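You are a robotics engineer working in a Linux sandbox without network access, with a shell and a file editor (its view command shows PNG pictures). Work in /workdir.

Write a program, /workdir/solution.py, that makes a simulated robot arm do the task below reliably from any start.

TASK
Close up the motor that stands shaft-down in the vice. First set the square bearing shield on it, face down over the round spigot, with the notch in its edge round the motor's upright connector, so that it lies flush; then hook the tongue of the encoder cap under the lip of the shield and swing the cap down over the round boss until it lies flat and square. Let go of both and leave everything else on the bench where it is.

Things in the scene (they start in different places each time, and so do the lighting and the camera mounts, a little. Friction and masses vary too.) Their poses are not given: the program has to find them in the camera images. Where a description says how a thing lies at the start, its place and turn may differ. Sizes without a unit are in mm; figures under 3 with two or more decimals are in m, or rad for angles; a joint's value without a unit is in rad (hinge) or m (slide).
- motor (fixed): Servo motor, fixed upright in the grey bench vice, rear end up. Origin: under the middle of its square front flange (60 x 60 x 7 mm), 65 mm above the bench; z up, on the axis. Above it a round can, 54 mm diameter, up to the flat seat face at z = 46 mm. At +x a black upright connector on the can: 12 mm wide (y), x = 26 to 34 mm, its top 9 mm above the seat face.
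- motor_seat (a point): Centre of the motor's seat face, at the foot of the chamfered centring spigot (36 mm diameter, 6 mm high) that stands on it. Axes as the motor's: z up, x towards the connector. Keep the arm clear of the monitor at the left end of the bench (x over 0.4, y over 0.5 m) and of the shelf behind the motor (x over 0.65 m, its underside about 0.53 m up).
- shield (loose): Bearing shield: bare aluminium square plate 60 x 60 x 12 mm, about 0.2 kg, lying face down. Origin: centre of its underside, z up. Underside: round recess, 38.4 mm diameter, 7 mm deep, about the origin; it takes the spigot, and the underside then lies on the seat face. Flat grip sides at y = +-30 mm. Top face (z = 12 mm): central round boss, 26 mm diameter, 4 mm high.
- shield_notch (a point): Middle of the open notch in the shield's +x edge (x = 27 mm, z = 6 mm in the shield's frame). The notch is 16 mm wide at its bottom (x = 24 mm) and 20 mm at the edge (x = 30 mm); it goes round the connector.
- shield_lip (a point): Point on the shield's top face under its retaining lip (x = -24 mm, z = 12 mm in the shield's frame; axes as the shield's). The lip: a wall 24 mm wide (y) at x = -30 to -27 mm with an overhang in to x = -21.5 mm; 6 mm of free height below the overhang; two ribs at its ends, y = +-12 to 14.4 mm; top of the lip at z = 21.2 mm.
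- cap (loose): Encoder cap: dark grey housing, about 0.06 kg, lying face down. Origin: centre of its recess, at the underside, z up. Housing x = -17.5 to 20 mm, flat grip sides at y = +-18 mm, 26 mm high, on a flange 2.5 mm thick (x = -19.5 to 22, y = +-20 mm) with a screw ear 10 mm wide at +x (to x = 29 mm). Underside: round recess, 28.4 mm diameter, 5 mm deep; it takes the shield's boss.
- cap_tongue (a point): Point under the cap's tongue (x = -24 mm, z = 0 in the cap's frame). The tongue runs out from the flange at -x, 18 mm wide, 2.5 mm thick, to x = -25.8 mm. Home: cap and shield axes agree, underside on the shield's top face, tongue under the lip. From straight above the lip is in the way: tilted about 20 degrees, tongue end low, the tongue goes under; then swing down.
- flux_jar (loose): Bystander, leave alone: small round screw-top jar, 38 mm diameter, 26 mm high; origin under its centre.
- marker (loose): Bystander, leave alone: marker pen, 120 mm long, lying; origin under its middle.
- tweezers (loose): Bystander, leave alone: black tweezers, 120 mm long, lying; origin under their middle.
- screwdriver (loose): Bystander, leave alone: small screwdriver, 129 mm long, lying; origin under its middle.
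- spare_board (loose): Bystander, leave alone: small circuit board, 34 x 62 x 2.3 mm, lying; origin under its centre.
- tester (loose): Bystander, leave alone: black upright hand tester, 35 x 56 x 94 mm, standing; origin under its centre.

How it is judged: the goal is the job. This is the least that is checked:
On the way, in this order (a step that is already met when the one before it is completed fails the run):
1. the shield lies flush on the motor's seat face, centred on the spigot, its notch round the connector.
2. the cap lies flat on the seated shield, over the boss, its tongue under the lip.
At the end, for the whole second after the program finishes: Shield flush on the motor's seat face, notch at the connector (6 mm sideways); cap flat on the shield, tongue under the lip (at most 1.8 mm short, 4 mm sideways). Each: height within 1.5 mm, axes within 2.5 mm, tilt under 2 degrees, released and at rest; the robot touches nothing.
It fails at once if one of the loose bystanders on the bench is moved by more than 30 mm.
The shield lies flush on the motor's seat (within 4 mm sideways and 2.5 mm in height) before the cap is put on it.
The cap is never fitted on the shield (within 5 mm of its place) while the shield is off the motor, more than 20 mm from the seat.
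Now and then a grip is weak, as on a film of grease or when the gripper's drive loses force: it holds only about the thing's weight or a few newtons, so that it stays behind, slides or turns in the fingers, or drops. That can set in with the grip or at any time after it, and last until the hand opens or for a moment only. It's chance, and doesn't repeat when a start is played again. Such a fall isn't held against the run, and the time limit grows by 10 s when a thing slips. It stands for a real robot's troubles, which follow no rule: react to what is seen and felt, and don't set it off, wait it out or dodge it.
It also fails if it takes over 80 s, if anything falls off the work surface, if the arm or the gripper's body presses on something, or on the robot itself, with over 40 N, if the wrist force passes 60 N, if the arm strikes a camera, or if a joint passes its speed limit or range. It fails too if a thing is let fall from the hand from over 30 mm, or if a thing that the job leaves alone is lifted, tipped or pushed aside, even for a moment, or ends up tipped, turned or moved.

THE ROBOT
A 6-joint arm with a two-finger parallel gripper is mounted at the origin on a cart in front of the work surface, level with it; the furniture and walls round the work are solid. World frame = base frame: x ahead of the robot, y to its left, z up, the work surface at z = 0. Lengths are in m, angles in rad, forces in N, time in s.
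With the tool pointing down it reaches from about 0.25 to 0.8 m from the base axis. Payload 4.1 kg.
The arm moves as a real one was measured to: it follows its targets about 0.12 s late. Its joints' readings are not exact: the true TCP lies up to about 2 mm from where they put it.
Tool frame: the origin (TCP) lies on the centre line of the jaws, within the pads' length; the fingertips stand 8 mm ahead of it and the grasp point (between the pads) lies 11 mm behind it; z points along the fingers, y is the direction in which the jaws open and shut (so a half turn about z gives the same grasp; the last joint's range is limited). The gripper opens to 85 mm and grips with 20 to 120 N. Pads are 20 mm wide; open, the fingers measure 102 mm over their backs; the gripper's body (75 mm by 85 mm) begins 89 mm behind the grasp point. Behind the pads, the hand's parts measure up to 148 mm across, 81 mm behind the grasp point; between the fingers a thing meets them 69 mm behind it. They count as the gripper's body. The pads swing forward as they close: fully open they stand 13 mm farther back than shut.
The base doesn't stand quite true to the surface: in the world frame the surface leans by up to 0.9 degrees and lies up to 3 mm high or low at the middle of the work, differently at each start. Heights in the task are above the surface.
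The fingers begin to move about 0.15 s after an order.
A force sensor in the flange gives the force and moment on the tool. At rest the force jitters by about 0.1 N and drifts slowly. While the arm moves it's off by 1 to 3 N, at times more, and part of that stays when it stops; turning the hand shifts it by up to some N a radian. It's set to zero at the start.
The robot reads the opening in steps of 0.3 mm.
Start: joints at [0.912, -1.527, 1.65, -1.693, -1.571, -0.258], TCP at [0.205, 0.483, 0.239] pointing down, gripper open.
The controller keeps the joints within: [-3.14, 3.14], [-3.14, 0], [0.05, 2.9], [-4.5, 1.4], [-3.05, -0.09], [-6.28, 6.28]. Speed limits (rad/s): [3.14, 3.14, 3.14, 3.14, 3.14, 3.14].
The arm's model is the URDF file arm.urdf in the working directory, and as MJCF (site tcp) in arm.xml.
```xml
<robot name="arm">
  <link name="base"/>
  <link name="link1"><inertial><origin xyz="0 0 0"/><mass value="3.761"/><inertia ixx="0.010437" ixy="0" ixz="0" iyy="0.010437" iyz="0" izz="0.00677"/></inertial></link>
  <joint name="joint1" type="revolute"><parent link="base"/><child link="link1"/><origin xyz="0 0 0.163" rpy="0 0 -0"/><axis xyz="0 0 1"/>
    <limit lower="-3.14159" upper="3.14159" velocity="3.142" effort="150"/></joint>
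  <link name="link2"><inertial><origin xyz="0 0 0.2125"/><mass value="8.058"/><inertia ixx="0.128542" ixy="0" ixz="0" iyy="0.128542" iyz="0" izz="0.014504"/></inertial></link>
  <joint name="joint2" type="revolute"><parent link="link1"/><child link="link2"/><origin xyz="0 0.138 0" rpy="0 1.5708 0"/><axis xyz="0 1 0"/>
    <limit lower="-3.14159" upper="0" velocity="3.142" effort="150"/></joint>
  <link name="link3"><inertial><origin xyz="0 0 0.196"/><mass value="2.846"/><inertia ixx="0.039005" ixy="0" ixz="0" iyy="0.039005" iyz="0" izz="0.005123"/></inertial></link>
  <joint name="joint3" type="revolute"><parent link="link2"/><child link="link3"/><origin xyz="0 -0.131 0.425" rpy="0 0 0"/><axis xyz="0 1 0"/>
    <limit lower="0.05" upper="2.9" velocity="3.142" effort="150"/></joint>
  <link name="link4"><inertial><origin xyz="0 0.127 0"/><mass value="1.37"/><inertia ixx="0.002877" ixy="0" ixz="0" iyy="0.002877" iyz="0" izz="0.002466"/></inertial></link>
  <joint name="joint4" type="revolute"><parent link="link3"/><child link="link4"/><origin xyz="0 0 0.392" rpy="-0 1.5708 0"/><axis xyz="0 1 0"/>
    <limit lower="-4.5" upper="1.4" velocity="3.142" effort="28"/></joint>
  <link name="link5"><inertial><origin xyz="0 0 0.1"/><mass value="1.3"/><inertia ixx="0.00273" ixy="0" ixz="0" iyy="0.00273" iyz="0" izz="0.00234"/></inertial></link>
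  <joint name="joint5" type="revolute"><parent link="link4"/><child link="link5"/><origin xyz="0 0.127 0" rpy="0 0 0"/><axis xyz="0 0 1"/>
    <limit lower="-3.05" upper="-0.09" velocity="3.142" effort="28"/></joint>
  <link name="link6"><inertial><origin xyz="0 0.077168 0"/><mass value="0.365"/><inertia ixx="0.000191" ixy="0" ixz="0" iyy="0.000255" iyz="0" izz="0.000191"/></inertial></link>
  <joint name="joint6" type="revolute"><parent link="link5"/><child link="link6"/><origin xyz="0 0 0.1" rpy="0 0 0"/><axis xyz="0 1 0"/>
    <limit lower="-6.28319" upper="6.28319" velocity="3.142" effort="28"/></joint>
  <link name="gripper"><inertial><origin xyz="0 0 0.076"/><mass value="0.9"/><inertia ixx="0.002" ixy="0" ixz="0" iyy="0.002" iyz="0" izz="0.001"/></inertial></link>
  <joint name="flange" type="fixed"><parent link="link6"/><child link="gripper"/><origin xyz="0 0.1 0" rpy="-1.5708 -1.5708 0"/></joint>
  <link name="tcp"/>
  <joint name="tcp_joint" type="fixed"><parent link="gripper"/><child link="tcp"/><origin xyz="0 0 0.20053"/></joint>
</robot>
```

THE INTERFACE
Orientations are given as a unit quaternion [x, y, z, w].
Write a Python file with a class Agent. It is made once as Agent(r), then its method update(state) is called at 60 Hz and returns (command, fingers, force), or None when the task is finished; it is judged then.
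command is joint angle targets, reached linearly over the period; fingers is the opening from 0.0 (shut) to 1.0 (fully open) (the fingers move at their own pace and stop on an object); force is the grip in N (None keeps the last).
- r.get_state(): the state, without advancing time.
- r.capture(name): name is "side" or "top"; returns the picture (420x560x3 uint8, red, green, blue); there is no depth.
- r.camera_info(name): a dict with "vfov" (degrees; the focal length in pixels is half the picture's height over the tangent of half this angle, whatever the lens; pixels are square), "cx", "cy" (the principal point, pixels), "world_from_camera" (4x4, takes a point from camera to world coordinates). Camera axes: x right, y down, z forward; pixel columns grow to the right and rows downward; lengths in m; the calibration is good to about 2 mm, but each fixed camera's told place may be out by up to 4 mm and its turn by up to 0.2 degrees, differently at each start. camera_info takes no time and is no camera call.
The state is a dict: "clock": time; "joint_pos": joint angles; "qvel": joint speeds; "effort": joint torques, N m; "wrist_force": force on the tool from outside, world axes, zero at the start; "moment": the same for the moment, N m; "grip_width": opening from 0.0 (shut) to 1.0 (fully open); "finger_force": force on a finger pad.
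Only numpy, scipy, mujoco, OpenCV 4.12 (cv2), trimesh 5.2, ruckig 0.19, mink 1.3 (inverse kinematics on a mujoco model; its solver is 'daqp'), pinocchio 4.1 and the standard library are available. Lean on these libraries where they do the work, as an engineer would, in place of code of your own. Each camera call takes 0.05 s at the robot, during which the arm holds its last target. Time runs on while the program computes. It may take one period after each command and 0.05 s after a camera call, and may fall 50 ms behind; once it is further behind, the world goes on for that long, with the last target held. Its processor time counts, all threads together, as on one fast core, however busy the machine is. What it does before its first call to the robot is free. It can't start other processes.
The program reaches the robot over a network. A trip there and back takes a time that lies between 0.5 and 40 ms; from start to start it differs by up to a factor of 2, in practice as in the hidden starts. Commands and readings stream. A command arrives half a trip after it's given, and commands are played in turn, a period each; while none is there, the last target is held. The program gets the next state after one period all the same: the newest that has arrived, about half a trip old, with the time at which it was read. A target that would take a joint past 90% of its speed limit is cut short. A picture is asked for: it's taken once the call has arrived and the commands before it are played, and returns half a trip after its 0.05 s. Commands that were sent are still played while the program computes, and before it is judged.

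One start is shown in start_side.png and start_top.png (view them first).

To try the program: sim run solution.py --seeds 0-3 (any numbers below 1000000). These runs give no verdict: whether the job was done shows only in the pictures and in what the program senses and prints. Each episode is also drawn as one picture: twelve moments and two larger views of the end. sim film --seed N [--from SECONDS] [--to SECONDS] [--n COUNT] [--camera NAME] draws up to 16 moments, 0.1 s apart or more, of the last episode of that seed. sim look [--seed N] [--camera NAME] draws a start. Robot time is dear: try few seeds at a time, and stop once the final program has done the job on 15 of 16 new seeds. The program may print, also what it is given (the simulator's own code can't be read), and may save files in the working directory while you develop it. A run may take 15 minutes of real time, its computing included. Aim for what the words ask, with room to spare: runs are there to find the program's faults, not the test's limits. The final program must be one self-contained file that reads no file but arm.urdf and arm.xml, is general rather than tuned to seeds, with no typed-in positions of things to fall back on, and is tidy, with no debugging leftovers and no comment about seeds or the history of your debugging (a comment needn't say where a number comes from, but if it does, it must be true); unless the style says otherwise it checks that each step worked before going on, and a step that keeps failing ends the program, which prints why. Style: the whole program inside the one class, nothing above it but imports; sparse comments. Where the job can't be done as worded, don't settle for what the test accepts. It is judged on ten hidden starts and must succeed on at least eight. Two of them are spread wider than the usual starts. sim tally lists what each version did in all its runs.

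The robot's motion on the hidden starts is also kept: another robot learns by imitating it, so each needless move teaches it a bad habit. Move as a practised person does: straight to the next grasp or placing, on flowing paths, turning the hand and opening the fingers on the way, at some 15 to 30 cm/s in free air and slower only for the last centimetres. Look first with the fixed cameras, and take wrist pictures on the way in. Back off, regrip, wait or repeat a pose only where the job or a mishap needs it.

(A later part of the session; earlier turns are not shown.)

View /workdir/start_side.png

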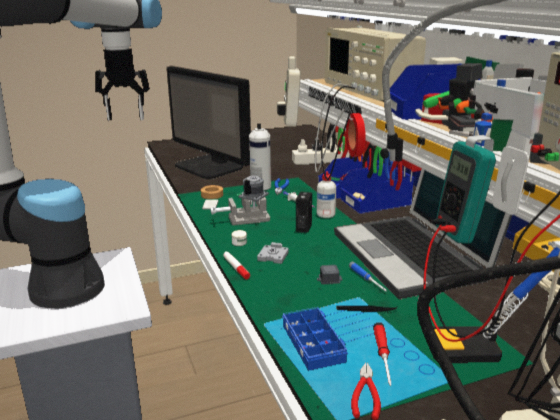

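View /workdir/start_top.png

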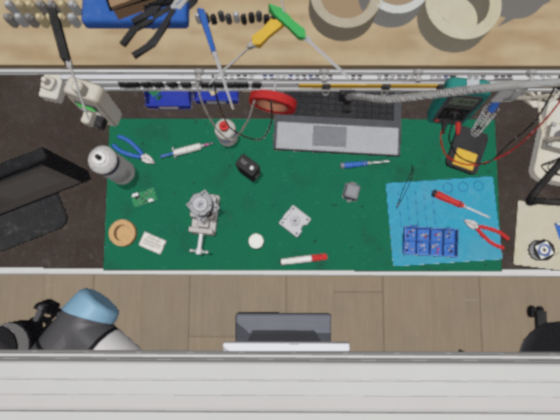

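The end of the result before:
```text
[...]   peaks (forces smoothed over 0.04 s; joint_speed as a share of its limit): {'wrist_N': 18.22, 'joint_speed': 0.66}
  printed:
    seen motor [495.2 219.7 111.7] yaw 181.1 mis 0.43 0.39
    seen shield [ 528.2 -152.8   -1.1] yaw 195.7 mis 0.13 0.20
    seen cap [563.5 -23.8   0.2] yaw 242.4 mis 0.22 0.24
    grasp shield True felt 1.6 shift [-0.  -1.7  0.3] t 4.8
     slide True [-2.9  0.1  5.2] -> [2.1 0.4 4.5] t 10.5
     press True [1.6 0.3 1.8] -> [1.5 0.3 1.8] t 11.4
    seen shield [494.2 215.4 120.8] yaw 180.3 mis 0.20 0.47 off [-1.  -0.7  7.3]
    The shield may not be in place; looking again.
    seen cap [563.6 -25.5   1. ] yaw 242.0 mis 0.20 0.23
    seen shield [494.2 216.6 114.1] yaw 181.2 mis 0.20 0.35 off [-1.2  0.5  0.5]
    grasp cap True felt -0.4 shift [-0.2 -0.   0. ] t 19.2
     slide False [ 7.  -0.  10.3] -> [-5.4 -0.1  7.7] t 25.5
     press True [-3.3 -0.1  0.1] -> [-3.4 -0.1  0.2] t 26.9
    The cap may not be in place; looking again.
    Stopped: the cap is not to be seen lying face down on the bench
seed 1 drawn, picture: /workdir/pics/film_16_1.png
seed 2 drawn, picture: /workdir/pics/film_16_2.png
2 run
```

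```bash
cd /workdir; cat > l2.py <<'E'
import pickle,glob,numpy as np,sys
np.set_printoptions(precision=1,suppress=True,linewidth=200,floatmode='fixed')
f=sorted(glob.glob('data/r_*%s*.pkl'%sys.argv[1]))[-1];L=pickle.load(open(f,'rb'))['log'];t0,t1,st=map(float,sys.argv[2:5])
for i,l in [(i,l) for i,l in enumerate(L) if t0<=l['clock']<=t1][::int(st)]:
    fr=next((x['frame'] for x in L[i:] if x['tag']=='slide'),None) if l['tag'] in('bring','move') else l['frame']
    if l['held'] and fr is not None:
        T=np.linalg.inv(fr)@l['tcp']@l['in_hand'];p=T[:3,3]*1e3;F=(l['wrist_force']-l['tare'])@fr[:3,:3];a=np.degrees(np.arcsin(T[2,0]))
    else:p=l['tcp'][:3,3]*1e3;F=l['wrist_force'];a=0
    print('%.2f'%l['clock'],l['tag'],p,'%.1f'%a,'lag',(l['tcp']-l['goal'])[:3,3]*1e3,'F',F,'M',l['moment']*10,'w %.1f ff %.1f'%(l['grip_width']*85,l['finger_force']))
E
ls data/r_*; python l2.py _551_ 3.7 5 2;  python l2.py _497_ 4.7 11.6 6; python l2.py _497_ 21 27 6
```

View /workdir/pics/film_16_2.png

```text
data/r_1799217896_551_284.pkl
data/r_1799217920_497_218.pkl
3.70 move [471.6 -79.4  39.3] 0.0 lag [-1.2 -0.1 24.0] F [-5.9 -0.8 -1.8] M [-0.0  1.2 -0.2] w 79.1 ff 0.0
3.73 move [471.8 -79.4  33.2] 0.0 lag [-1.1 -0.1 20.8] F [-5.4  0.1 -1.2] M [-0.1  1.0 -0.3] w 79.1 ff 0.0
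3.77 move [472.1 -79.4  27.8] 0.0 lag [-1.0 -0.0 17.7] F [-5.5  0.4 -1.3] M [ 0.0  1.0 -0.2] w 79.1 ff 0.0
3.80 move [472.3 -79.4  23.1] 0.0 lag [-0.9 -0.0 14.5] F [-4.8 -0.3 -0.6] M [-0.1  1.4 -0.3] w 79.1 ff 0.0
3.83 move [472.5 -79.4  19.0] 0.0 lag [-0.7  0.0 11.4] F [-5.8 -0.2 -1.1] M [-0.0  1.2 -0.4] w 79.1 ff 0.0
3.87 move [472.6 -79.3  15.6] 0.0 lag [-0.6  0.0  8.5] F [-6.1 -0.2 -1.3] M [ 0.1  1.0 -0.3] w 79.1 ff 0.0
3.90 move [472.7 -79.3  12.8] 0.0 lag [-0.5  0.1  5.9] F [-6.4 -0.1 -0.8] M [-0.1  1.0 -0.4] w 79.1 ff 0.0
3.93 move [472.8 -79.3  10.7] 0.0 lag [-0.4  0.1  3.9] F [-6.4 -0.1 -1.5] M [-0.0  1.1 -0.2] w 79.1 ff 0.0
3.97 grasp [472.9 -79.3   9.2] 0.0 lag [-0.3  0.1  2.4] F [-5.7 -0.2 -1.3] M [-0.1  1.1 -0.3] w 79.1 ff 0.0
4.00 grasp [473.0 -79.3   8.3] 0.0 lag [-0.2  0.0  1.4] F [-6.0 -0.0 -0.7] M [ 0.1  1.2 -0.3] w 79.1 ff 0.0
4.03 grasp [473.0 -79.3   7.6] 0.0 lag [-0.2  0.0  0.8] F [-6.0 -0.2 -0.5] M [ 0.1  1.1 -0.1] w 79.1 ff 0.0
4.07 grasp [473.1 -79.3   7.2] 0.0 lag [-0.2  0.0  0.4] F [-5.4  0.2 -0.1] M [ 0.1  1.2 -0.2] w 79.1 ff 0.0
4.10 grasp [473.1 -79.4   7.0] 0.0 lag [-0.1  0.0  0.2] F [-6.0 -0.0 -0.6] M [-0.1  1.3 -0.2] w 79.1 ff 0.0
4.13 grasp [473.1 -79.4   6.9] 0.0 lag [-0.1  0.0  0.1] F [-5.7 -0.1 -0.4] M [-0.0  1.2 -0.3] w 79.1 ff 0.0
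4.17 grasp [473.2 -79.4   6.9] 0.0 lag [-0.0  0.0  0.0] F [-5.9 -0.1 -0.5] M [-0.1  1.2 -0.4] w 77.6 ff 0.0
4.20 grasp [473.2 -79.4   6.9] 0.0 lag [-0.0  0.0  0.0] F [-5.7 -0.2 -0.4] M [-0.2  1.2 -0.2] w 73.0 ff 0.0
4.23 grasp [473.2 -79.4   6.8] 0.0 lag [-0.0  0.0  0.0] F [-5.7 -0.5 -0.2] M [-0.0  1.2 -0.2] w 68.1 ff 0.0
4.27 grasp [473.2 -79.5   6.9] 0.0 lag [ 0.0 -0.1  0.0] F [-5.0 -0.6  0.8] M [-0.3  0.3 -0.4] w 63.2 ff 0.0
4.30 grasp [473.3 -79.4   6.9] 0.0 lag [ 0.1 -0.1  0.1] F [-15.7   2.9  32.3] M [10.7 23.9  0.0] w 58.6 ff 19.7
4.33 move [474.1 -79.7   7.7] 0.0 lag [ 0.8 -0.3  0.9] F [-7.3  0.5 14.7] M [ 4.9  4.5 -0.1] w 55.8 ff 55.5
4.37 move [474.0 -79.7   7.7] 0.0 lag [ 0.8 -0.3  0.7] F [-7.0  0.0 14.1] M [ 3.6  2.2 -0.1] w 55.8 ff 55.5
4.40 move [474.0 -79.7   7.7] 0.0 lag [ 0.8 -0.3  0.2] F [-7.3  0.2 14.1] M [ 3.7  2.6 -0.3] w 55.8 ff 55.5
4.43 move [474.0 -79.7   7.7] 0.0 lag [ 0.8 -0.3 -0.7] F [-6.7  0.2 13.2] M [ 3.3  1.5 -0.1] w 55.8 ff 55.4
4.47 move [474.0 -79.7   7.8] 0.0 lag [ 0.8 -0.3 -2.2] F [-5.4 -0.0 10.3] M [ 2.1 -2.0 -0.3] w 55.8 ff 55.8
4.50 move [474.0 -79.6   7.9] 0.0 lag [ 0.7 -0.3 -4.2] F [-4.1 -0.6  5.3] M [-0.0 -4.1 -0.6] w 55.8 ff 57.0
4.53 work [473.6 -79.5   8.0] 0.0 lag [ 0.4 -0.2 -5.4] F [-5.3 -0.3 -1.4] M [-0.3  0.4 -0.3] w 55.5 ff 58.3
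4.70 grasp [ 528.2 -152.7    6.4] 0.0 lag [-0.0  0.0  0.0] F [-1.4 -1.1  0.4] M [-0.2  0.7 -0.3] w 69.3 ff 0.0
4.80 move [ -25.3  370.1 -113.4] -0.0 lag [ 0.6 -0.3  0.7] F [ 5.0 -0.9 24.7] M [10.0 11.0  0.3] w 55.8 ff 54.9
4.90 move [ -25.5  370.2 -113.2] -0.0 lag [ 0.7 -0.4 -0.0] F [ 2.5  0.5 13.4] M [4.7 3.1 0.3] w 55.5 ff 56.1
5.00 move [ -25.3  370.1 -112.9] -0.0 lag [ 0.6 -0.3 -5.3] F [0.5 1.4 0.7] M [-0.6 -1.5 -0.4] w 55.5 ff 57.7
5.10 move [ -24.4  369.7 -110.4] 0.1 lag [ -0.3   0.1 -14.3] F [ 0.7  1.6 -3.5] M [-0.2  1.2 -0.2] w 55.2 ff 58.5
5.20 move [ -24.4  369.6 -101.9] 0.1 lag [ -0.3   0.1 -23.3] F [ 1.3  1.0 -3.9] M [-0.0  1.0 -0.2] w 55.2 ff 58.5
5.30 move [-24.4 369.7 -87.5] 0.1 lag [ -0.3   0.1 -32.3] F [ 1.7  0.7 -3.8] M [-0.2  1.3 -0.4] w 55.2 ff 58.5
5.40 move [-24.5 369.7 -67.2] 0.2 lag [ -0.1  -0.6 -39.3] F [ 1.8 -0.4 -2.6] M [-0.1  1.2 -0.1] w 55.2 ff 58.5
5.50 move [-24.7 369.5 -41.9] 0.4 lag [  1.2 -14.9 -37.3] F [ 3.1  2.4 -2.5] M [-1.9  0.9 -0.4] w 55.2 ff 58.5
5.60 move [-24.5 361.6 -16.6] 0.7 lag [  2.6 -30.8 -26.6] F [ 1.6  1.4 -0.2] M [-2.8  0.6 -0.4] w 55.2 ff 58.5
5.70 move [-23.4 342.4   2.0] 1.2 lag [  3.2 -37.8 -17.5] F [ 0.5  2.0 -0.8] M [-1.2  0.4 -0.4] w 55.2 ff 58.5
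5.80 move [-21.9 317.7  14.2] 1.8 lag [  3.4 -40.3 -11.9] F [ 0.8  1.6 -1.7] M [-0.3  0.4 -0.0] w 55.2 ff 58.5
5.90 move [-20.3 291.0  22.4] 2.5 lag [  3.4 -41.2  -8.5] F [ 0.9  2.8 -1.2] M [ 0.0 -0.0 -0.5] w 55.2 ff 58.5
6.00 move [-18.6 263.7  28.3] 3.2 lag [  3.4 -41.6  -6.3] F [ 1.7  1.9 -1.9] M [ 0.1 -0.2 -0.1] w 55.2 ff 58.5
6.10 move [-17.0 236.1  32.6] 4.0 lag [  3.4 -41.8  -4.7] F [ 2.2  1.2 -2.1] M [ 0.0 -0.5 -0.3] w 55.2 ff 58.5
6.20 move [-15.3 208.3  35.7] 4.8 lag [  3.4 -41.9  -3.5] F [ 0.7  0.5 -2.3] M [ 0.2 -0.7 -0.2] w 55.2 ff 58.5
6.30 move [-13.7 180.5  38.1] 5.5 lag [  3.4 -42.0  -2.7] F [ 0.3  1.6 -2.0] M [ 0.3 -1.1 -0.3] w 55.2 ff 58.5
6.40 move [-12.0 152.5  39.9] 6.2 lag [  3.4 -42.1  -2.0] F [ 2.5  2.0 -2.2] M [ 0.3 -1.5 -0.1] w 55.2 ff 58.5
6.50 move [-10.4 124.6  41.2] 6.8 lag [  3.4 -42.2  -0.9] F [ 1.4  2.0 -1.3] M [ 0.1 -1.6 -0.3] w 55.2 ff 58.5
6.60 move [-8.8 96.7 41.9] 7.3 lag [  3.4 -41.6   0.6] F [ 2.3  3.1 -2.2] M [ 0.1 -1.8 -0.3] w 55.2 ff 58.5
6.70 move [-7.2 69.0 41.6] 7.7 lag [  3.1 -37.6   2.8] F [ 0.7  0.1 -2.8] M [ 0.7 -2.0 -0.3] w 55.2 ff 58.5
6.80 move [-5.7 43.6 39.9] 7.9 lag [  2.5 -29.6   5.2] F [-0.4 -0.4 -1.7] M [ 1.5 -2.0 -0.4] w 55.2 ff 58.5
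6.90 move [-4.4 23.2 36.6] 8.0 lag [  1.6 -19.6   7.6] F [ 2.1  0.7 -0.9] M [ 1.7 -1.9 -0.5] w 55.2 ff 58.5
7.00 move [-3.5  9.3 31.7] 8.0 lag [ 0.7 -8.9  7.8] F [ 0.9  0.5 -1.5] M [ 1.9 -1.9 -0.4] w 55.2 ff 58.5
7.10 bring [-3.0  2.5 26.3] 8.0 lag [ 0.1 -2.5  5.3] F [ 0.5 -0.1 -0.7] M [ 1.3 -2.0 -0.4] w 55.2 ff 58.5
7.20 bring [-2.8  0.4 22.5] 8.0 lag [-0.1 -0.4  3.9] F [0.1 1.1 0.2] M [ 0.6 -2.2 -0.6] w 55.2 ff 58.5
7.30 bring [-2.9  0.1 19.7] 8.0 lag [-0.1 -0.1  3.6] F [0.2 0.4 0.2] M [ 0.4 -2.1 -0.3] w 55.2 ff 58.5
7.40 bring [-2.9  0.0 17.2] 8.0 lag [-0.1 -0.0  3.1] F [-0.1 -0.3 -0.3] M [ 0.2 -2.0 -0.3] w 55.2 ff 58.5
7.50 bring [-2.9  0.0 15.0] 8.0 lag [-0.1 -0.0  2.5] F [-0.3  0.2  0.1] M [ 0.3 -2.0 -0.3] w 55.2 ff 58.5
7.60 bring [-2.9  0.0 13.2] 8.0 lag [-0.1 -0.0  2.0] F [ 0.1 -0.0  0.4] M [ 0.2 -2.1 -0.3] w 55.2 ff 58.5
7.70 bring [-2.9  0.0 11.7] 8.0 lag [-0.1 -0.0  1.6] F [ 0.0 -0.3 -0.6] M [ 0.3 -2.0 -0.2] w 55.2 ff 58.5
7.80 bring [-2.9 -0.0 10.5] 8.0 lag [-0.1  0.0  1.3] F [ 0.3 -0.3  0.1] M [ 0.1 -2.0 -0.3] w 55.2 ff 58.5
7.90 bring [-2.9  0.0  9.5] 8.0 lag [-0.1 -0.0  1.0] F [0.5 0.2 0.1] M [ 0.0 -2.0 -0.3] w 55.2 ff 58.5
8.00 bring [-2.9  0.0  8.8] 8.0 lag [-0.1 -0.0  0.8] F [-0.6  0.1  0.3] M [ 0.2 -2.1 -0.2] w 55.2 ff 58.5
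8.10 bring [-2.9  0.0  8.1] 8.0 lag [-0.1 -0.0  0.8] F [-0.3 -0.0  0.7] M [ 0.1 -2.1 -0.3] w 55.2 ff 58.5
8.20 bring [-2.9  0.0  7.5] 8.0 lag [-0.1 -0.0  0.8] F [-0.1  0.0 -0.1] M [ 0.2 -2.2 -0.2] w 55.2 ff 58.5
8.30 bring [-2.9  0.0  6.9] 8.0 lag [-0.1 -0.0  0.8] F [ 0.3 -0.4 -0.0] M [ 0.3 -2.1 -0.2] w 55.2 ff 58.5
8.40 bring [-2.9  0.0  6.3] 8.0 lag [-0.1 -0.0  0.8] F [-0.4  0.1 -0.1] M [ 0.3 -2.0 -0.3] w 55.2 ff 58.5
8.50 bring [-2.9  0.0  5.7] 8.0 lag [-0.1 -0.0  0.8] F [-0.3  0.5  0.2] M [-0.7 -1.3 -0.2] w 55.2 ff 58.5
8.60 slide [-2.9  0.1  5.2] 8.0 lag [-0.0 -0.1  0.8] F [1.4 1.5 2.8] M [-5.0  3.1  0.2] w 55.2 ff 58.7
8.70 slide [-2.9  0.2  4.9] 8.0 lag [ 0.5 -0.1  0.6] F [3.6 2.1 9.8] M [-7.2 11.2  0.3] w 55.2 ff 59.2
8.80 slide [-2.8  0.2  4.9] 7.9 lag [ 0.9 -0.0  0.5] F [1.5 2.1 8.9] M [-6.9  4.5  0.3] w 55.2 ff 59.2
8.90 slide [-2.5  0.3  4.9] 7.9 lag [ 1.0 -0.1  0.4] F [-0.2  1.6  6.4] M [-6.1 -0.6  0.5] w 55.2 ff 59.0
9.00 slide [-2.0  0.4  4.8] 7.9 lag [ 0.9 -0.1  0.5] F [-0.5  1.1  5.3] M [-4.4 -3.0  0.2] w 55.2 ff 58.9
9.10 slide [-1.7  0.4  4.7] 7.9 lag [ 1.0 -0.1  0.6] F [-1.1  0.8  5.3] M [-3.2 -4.9  0.1] w 55.2 ff 58.9
9.20 slide [-1.3  0.4  4.6] 7.9 lag [ 1.0 -0.0  0.6] F [-1.2  0.7  5.3] M [-2.6 -6.2  0.1] w 55.2 ff 58.9
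9.30 slide [-1.0  0.4  4.6] 7.9 lag [ 1.1 -0.0  0.7] F [-1.7  0.7  5.8] M [-1.9 -7.4  0.1] w 55.2 ff 59.0
9.40 slide [-0.8  0.4  4.5] 7.9 lag [ 1.1 -0.0  0.7] F [-1.9  0.2  6.8] M [-1.2 -8.4 -0.1] w 55.2 ff 59.0
9.50 slide [-0.5  0.3  4.5] 7.9 lag [1.2 0.0 0.7] F [-2.4  0.1  7.0] M [-0.6 -9.3 -0.2] w 55.2 ff 59.0
9.60 slide [-0.2  0.3  4.4] 7.9 lag [1.2 0.0 0.7] F [-2.3  0.3  7.6] M [-0.1 -9.5 -0.2] w 55.2 ff 59.1
9.70 slide [0.1 0.3 4.4] 7.9 lag [1.2 0.0 0.7] F [-2.4 -0.0  8.1] M [-0.1 -9.9 -0.3] w 55.2 ff 59.1
9.80 slide [0.4 0.3 4.4] 7.9 lag [1.2 0.0 0.7] F [-2.6  0.0  8.1] M [  0.2 -10.0  -0.3] w 55.2 ff 59.1
9.90 slide [0.7 0.3 4.4] 7.9 lag [1.2 0.0 0.7] F [-2.4 -0.2  8.1] M [  0.2 -10.0  -0.3] w 55.2 ff 59.1
10.00 slide [1.0 0.3 4.5] 7.9 lag [1.2 0.0 0.7] F [-2.3 -0.2  8.3] M [  0.2 -10.1  -0.1] w 55.2 ff 59.1
10.10 slide [1.3 0.3 4.5] 7.8 lag [1.2 0.0 0.7] F [-2.4 -0.2  7.9] M [  0.1 -10.3  -0.2] w 55.2 ff 59.1
10.20 slide [1.6 0.3 4.5] 7.8 lag [1.2 0.0 0.7] F [-2.4  0.1  8.4] M [  0.3 -10.5  -0.3] w 55.2 ff 59.1
10.30 slide [1.8 0.3 4.5] 7.8 lag [1.3 0.0 0.8] F [-3.6  0.1  7.5] M [  0.0 -12.8  -0.1] w 55.2 ff 59.1
10.40 slide [2.0 0.3 4.5] 7.8 lag [1.3 0.0 0.8] F [-4.8  0.0  6.7] M [ -0.2 -18.0   0.1] w 55.2 ff 59.1
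10.50 swing [2.1 0.4 4.5] 7.8 lag [ 1.2 -0.0  0.9] F [-6.2  0.1  6.3] M [ -0.2 -21.7  -0.1] w 55.2 ff 59.1
10.60 swing [2.1 0.4 4.5] 7.8 lag [ 0.9 -0.1  1.0] F [-5.9  0.2  6.7] M [ -0.3 -21.3   0.1] w 55.2 ff 59.1
10.70 swing [2.1 0.4 4.3] 7.5 lag [ 0.6 -0.1  1.1] F [-3.6 -0.0  8.2] M [ -1.9 -11.2   0.1] w 55.2 ff 59.1
10.80 swing [2.0 0.4 4.0] 6.7 lag [ 0.6 -0.1  1.2] F [-0.7  1.0  9.0] M [-3.0 -4.5 -0.1] w 55.2 ff 59.2
10.90 swing [1.9 0.4 3.5] 5.5 lag [ 0.6 -0.0  1.2] F [0.5 1.1 8.9] M [-3.4 -0.5 -0.0] w 55.2 ff 59.1
11.00 swing [1.9 0.4 3.0] 4.2 lag [ 0.4 -0.0  1.2] F [0.9 0.7 7.3] M [-2.3  0.5 -0.2] w 55.2 ff 59.1
11.10 swing [1.8 0.4 2.4] 2.7 lag [ 0.3 -0.0  1.1] F [1.8 0.1 6.7] M [-1.7  1.6 -0.2] w 55.2 ff 59.0
11.20 swing [1.7 0.4 1.9] 1.5 lag [0.3 0.0 0.8] F [1.5 0.0 7.2] M [-1.1  2.4 -0.2] w 55.2 ff 59.0
11.30 press [1.6 0.3 1.8] 0.5 lag [0.4 0.0 0.6] F [ 2.3  0.6 10.1] M [-1.2  4.6  0.1] w 55.2 ff 59.3
11.40 press [1.5 0.3 1.8] 0.0 lag [0.4 0.1 0.6] F [0.6 0.7 8.9] M [-0.5  1.2 -0.2] w 55.2 ff 59.2
11.50 release [494.8 216.0 122.4] 0.0 lag [0.2 0.0 0.3] F [-1.7 -2.1  6.5] M [ 0.0 -0.5 -0.3] w 55.2 ff 59.1
11.60 release [494.8 216.0 122.4] 0.0 lag [0.1 0.0 0.1] F [-1.8 -1.7  4.0] M [ 0.2  0.3 -0.2] w 55.2 ff 58.9
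21.01 move [ 5.4  6.0 36.3] 20.0 lag [ 1.8 -5.8  7.5] F [-0.3 -1.7  1.6] M [ 1.7 -1.4 -0.3] w 32.2 ff 55.0
21.11 bring [ 6.8  1.3 31.1] 20.0 lag [ 0.3 -1.3  4.6] F [ 0.4 -0.2 -0.5] M [ 0.8 -1.6 -0.4] w 32.2 ff 55.0
21.21 bring [ 7.1  0.2 27.8] 20.0 lag [-0.0 -0.2  3.8] F [0.5 1.2 0.1] M [ 0.3 -1.8 -0.3] w 32.2 ff 55.0
21.31 bring [ 7.1  0.0 25.2] 20.0 lag [-0.0 -0.0  3.6] F [-0.4 -0.5  0.1] M [ 0.2 -1.9 -0.2] w 32.2 ff 55.0
21.41 bring [ 7.1  0.0 22.8] 20.0 lag [-0.0 -0.0  3.1] F [-0.4  0.9 -0.3] M [ 0.1 -1.7 -0.2] w 32.2 ff 55.0
21.51 bring [ 7.1  0.0 20.6] 20.0 lag [-0.0 -0.0  2.5] F [-0.2  0.0 -0.0] M [ 0.2 -1.9 -0.4] w 32.2 ff 55.0
21.61 bring [ 7.1  0.0 18.8] 20.0 lag [-0.0 -0.0  2.0] F [ 0.3 -0.0 -0.2] M [ 0.1 -1.9 -0.2] w 32.2 ff 55.0
21.71 bring [ 7.1  0.0 17.4] 20.0 lag [-0.0 -0.0  1.6] F [-0.3 -0.1  0.5] M [ 0.1 -1.9 -0.4] w 32.2 ff 55.0
21.81 bring [ 7.1  0.0 16.2] 20.0 lag [-0.0 -0.0  1.3] F [-0.0  0.0 -0.5] M [ 0.3 -1.8 -0.1] w 32.2 ff 55.0
21.91 bring [ 7.1  0.0 15.3] 20.0 lag [-0.0 -0.0  1.0] F [-0.2  0.4 -0.0] M [ 0.1 -1.7 -0.4] w 32.2 ff 55.0
22.01 bring [ 7.1  0.0 14.5] 20.0 lag [-0.1 -0.0  0.9] F [-0.0  0.0  0.0] M [ 0.3 -1.8 -0.2] w 32.2 ff 55.0
22.11 bring [ 7.1  0.0 13.9] 20.0 lag [-0.0 -0.0  0.9] F [ 0.2 -0.3 -0.1] M [ 0.1 -1.8 -0.3] w 32.2 ff 55.0
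22.21 bring [ 7.1 -0.0 13.3] 20.0 lag [-0.0 -0.0  0.8] F [ 0.0 -0.6  0.4] M [ 0.2 -1.8 -0.3] w 32.2 ff 55.0
22.31 bring [ 7.1  0.0 12.7] 20.0 lag [-0.0 -0.0  0.9] F [-0.2 -0.2 -0.1] M [ 0.2 -1.8 -0.2] w 32.2 ff 55.0
22.41 bring [ 7.1  0.0 12.1] 20.0 lag [-0.0 -0.0  0.9] F [0.1 0.6 0.1] M [ 0.2 -1.8 -0.4] w 32.2 ff 55.0
22.51 bring [ 7.1 -0.0 11.5] 20.0 lag [-0.0  0.0  0.9] F [ 0.4  0.0 -0.1] M [ 0.2 -1.6 -0.2] w 32.2 ff 55.0
22.61 bring [ 7.1  0.0 10.9] 20.0 lag [-0.0 -0.0  0.8] F [ 0.0  0.1 -0.1] M [ 0.2 -1.8 -0.3] w 32.2 ff 55.0
22.71 bring [ 7.0 -0.0 10.4] 20.0 lag [0.0 0.0 0.9] F [ 0.0 -0.4  1.8] M [ 0.2 -2.2 -0.2] w 32.2 ff 55.0
22.81 slide [ 6.8 -0.0 10.0] 20.0 lag [-0.3  0.0  0.7] F [-0.4 -0.4  4.2] M [ 0.0 -2.5 -0.3] w 32.2 ff 55.3
22.91 slide [ 6.5 -0.0  9.8] 19.9 lag [-0.4 -0.0  0.5] F [ 0.4 -0.2  5.4] M [-0.2 -1.0 -0.3] w 32.2 ff 55.4
23.01 slide [6.1 0.0 9.7] 19.9 lag [-0.5 -0.0  0.4] F [ 0.9 -0.4  5.5] M [-0.4  1.2 -0.2] w 32.2 ff 55.4
23.11 slide [ 5.6 -0.0  9.6] 20.0 lag [-0.6 -0.0  0.4] F [1.2 0.0 5.1] M [-0.4  1.9 -0.3] w 32.2 ff 55.4
23.21 slide [ 5.1 -0.0  9.5] 20.0 lag [-0.6  0.0  0.4] F [-0.4 -0.7  3.2] M [ 0.3 -2.6 -0.3] w 32.2 ff 55.3
23.31 slide [ 4.6 -0.0  9.4] 20.0 lag [-0.6  0.0  0.4] F [-0.2 -0.6  3.1] M [ 0.1 -2.4 -0.3] w 32.2 ff 55.3
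23.41 slide [ 4.2 -0.0  9.2] 20.0 lag [-0.6  0.0  0.4] F [-0.2 -0.8  2.6] M [ 0.3 -2.4 -0.3] w 32.2 ff 55.3
23.51 slide [ 3.7 -0.0  9.0] 20.0 lag [-0.6 -0.0  0.4] F [ 0.2 -0.4  2.9] M [ 0.3 -2.4 -0.4] w 32.2 ff 55.3
23.61 slide [ 3.2 -0.0  8.9] 20.0 lag [-0.6 -0.0  0.4] F [-0.2 -0.7  2.6] M [ 0.1 -2.4 -0.4] w 32.2 ff 55.3
23.71 slide [ 2.7 -0.0  8.7] 20.0 lag [-0.6 -0.0  0.4] F [ 0.2 -0.5  2.3] M [ 0.1 -2.3 -0.4] w 32.2 ff 55.3
23.81 slide [ 2.2 -0.0  8.6] 20.0 lag [-0.6 -0.0  0.4] F [ 0.4 -0.2  2.8] M [ 0.1 -2.3 -0.3] w 32.2 ff 55.3
23.91 slide [ 1.7 -0.0  8.4] 20.0 lag [-0.6 -0.0  0.4] F [ 0.1 -0.5  2.9] M [ 0.3 -2.2 -0.4] w 32.2 ff 55.3
24.01 slide [ 1.2 -0.0  8.2] 20.0 lag [-0.6 -0.0  0.4] F [-0.1 -0.6  2.1] M [ 0.0 -1.9 -0.2] w 32.2 ff 55.2
24.11 slide [ 0.7 -0.0  8.0] 20.0 lag [-0.7  0.0  0.4] F [-0.0 -0.9  2.8] M [ 0.1 -1.1 -0.3] w 32.2 ff 55.2
24.21 slide [ 0.2 -0.0  7.9] 20.0 lag [-0.7  0.0  0.4] F [ 0.9 -0.5  4.4] M [-0.0  1.6 -0.2] w 32.2 ff 55.3
24.31 slide [-0.3 -0.0  7.8] 20.0 lag [-0.6  0.0  0.4] F [ 1.2 -0.2  4.8] M [-0.2  2.3 -0.3] w 32.2 ff 55.3
24.41 slide [-0.8 -0.1  7.8] 20.0 lag [-0.6  0.0  0.4] F [ 1.4 -0.2  5.7] M [-0.2  2.5 -0.2] w 32.2 ff 55.4
24.51 slide [-1.3 -0.0  7.8] 20.0 lag [-0.6  0.0  0.4] F [ 1.3 -0.2  5.7] M [-0.0  2.9 -0.2] w 32.2 ff 55.4
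24.61 slide [-1.8 -0.1  7.8] 20.0 lag [-0.6  0.0  0.4] F [ 1.3 -0.3  5.8] M [-0.1  2.9 -0.3] w 32.2 ff 55.4
24.71 slide [-2.3 -0.0  7.8] 20.0 lag [-0.6  0.0  0.4] F [1.9 0.0 6.0] M [-0.1  3.2 -0.2] w 32.2 ff 55.4
24.81 slide [-2.7 -0.1  7.8] 20.0 lag [-0.6  0.0  0.4] F [ 1.8 -0.4  5.9] M [-0.2  3.9 -0.4] w 32.2 ff 55.4
24.91 slide [-3.2 -0.1  7.8] 20.0 lag [-0.6  0.1  0.4] F [ 1.8 -0.6  6.1] M [-0.2  3.9 -0.1] w 32.2 ff 55.4
25.01 slide [-3.6 -0.1  7.8] 20.0 lag [-0.6  0.0  0.4] F [ 1.6 -0.5  6.2] M [-0.1  3.8 -0.3] w 32.2 ff 55.4
25.11 slide [-4.1 -0.1  7.8] 20.0 lag [-0.6  0.0  0.4] F [ 1.5 -0.5  5.4] M [-0.1  3.6 -0.2] w 32.2 ff 55.4
25.21 slide [-4.5 -0.1  7.8] 20.0 lag [-0.6  0.0  0.4] F [ 1.7 -0.4  5.6] M [-0.2  3.7 -0.3] w 32.2 ff 55.4
25.31 slide [-4.9 -0.1  7.7] 20.0 lag [-0.6  0.0  0.4] F [ 2.6 -0.5  5.5] M [-0.1  7.4 -0.2] w 32.2 ff 55.5
25.41 slide [-5.2 -0.1  7.7] 20.0 lag [-0.6  0.1  0.3] F [ 3.9 -0.6  6.2] M [-0.4  9.9 -0.2] w 32.2 ff 55.5
25.51 swing [-5.5 -0.1  7.6] 20.0 lag [-0.3  0.1  0.3] F [ 4.3 -0.4  6.4] M [-0.4 10.7 -0.2] w 32.2 ff 55.5
25.61 swing [-5.7 -0.1  7.6] 19.9 lag [0.4 0.1 0.4] F [ 3.7 -0.6  5.7] M [ 0.2  9.7 -0.2] w 32.2 ff 55.5
25.71 swing [-5.6 -0.1  7.4] 19.4 lag [0.9 0.1 0.6] F [ 3.0 -0.7  4.8] M [ 1.0  7.9 -0.4] w 32.2 ff 55.4
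25.81 swing [-5.4 -0.1  7.1] 18.4 lag [1.2 0.1 0.9] F [ 1.8 -1.2  3.9] M [ 1.3  4.8 -0.3] w 32.2 ff 55.4
25.91 swing [-5.1 -0.1  6.5] 16.9 lag [1.4 0.1 1.2] F [ 0.7 -0.6  3.1] M [ 1.4  2.5 -0.1] w 32.2 ff 55.3
26.01 swing [-4.8 -0.1  5.7] 15.1 lag [1.5 0.1 1.4] F [ 0.9 -1.0  4.1] M [ 1.1  3.0 -0.2] w 32.2 ff 55.3
26.11 swing [-4.5 -0.1  4.8] 13.0 lag [1.6 0.1 1.6] F [ 1.1 -0.0  4.7] M [0.8 2.5 0.0] w 32.2 ff 55.3
26.21 swing [-4.3 -0.1  3.9] 10.7 lag [1.6 0.1 1.7] F [ 1.2 -0.8  5.0] M [ 0.3  2.8 -0.2] w 32.2 ff 55.3
26.31 swing [-4.0 -0.1  3.0] 8.4 lag [1.6 0.1 1.7] F [ 1.7 -0.1  4.7] M [ 0.3  2.8 -0.2] w 32.2 ff 55.4
26.41 swing [-3.8 -0.1  2.0] 6.2 lag [1.4 0.1 1.6] F [ 1.0 -0.6  5.5] M [-0.0  2.7 -0.1] w 32.2 ff 55.4
26.51 swing [-3.6 -0.1  1.2] 4.2 lag [1.2 0.1 1.5] F [ 1.6 -0.4  5.7] M [-0.0  3.2 -0.2] w 32.2 ff 55.5
26.61 swing [-3.5 -0.1  0.6] 2.5 lag [1.0 0.1 1.2] F [ 1.8 -0.7  6.5] M [ 0.1  4.7 -0.2] w 32.2 ff 55.6
26.71 swing [-3.4 -0.1  0.1] 1.1 lag [0.8 0.1 0.9] F [3.2 0.3 8.0] M [-1.0  6.9 -0.6] w 32.2 ff 55.8
26.81 press [-3.4 -0.1  0.1] 0.3 lag [0.6 0.1 0.7] F [1.6 0.6 8.8] M [-0.9  1.5 -0.7] w 32.2 ff 55.8
26.91 release [496.9 216.1 143.0] 0.0 lag [0.4 0.1 0.5] F [-1.3 -1.7  7.5] M [ 0.3 -1.7 -0.5] w 32.2 ff 55.6
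```

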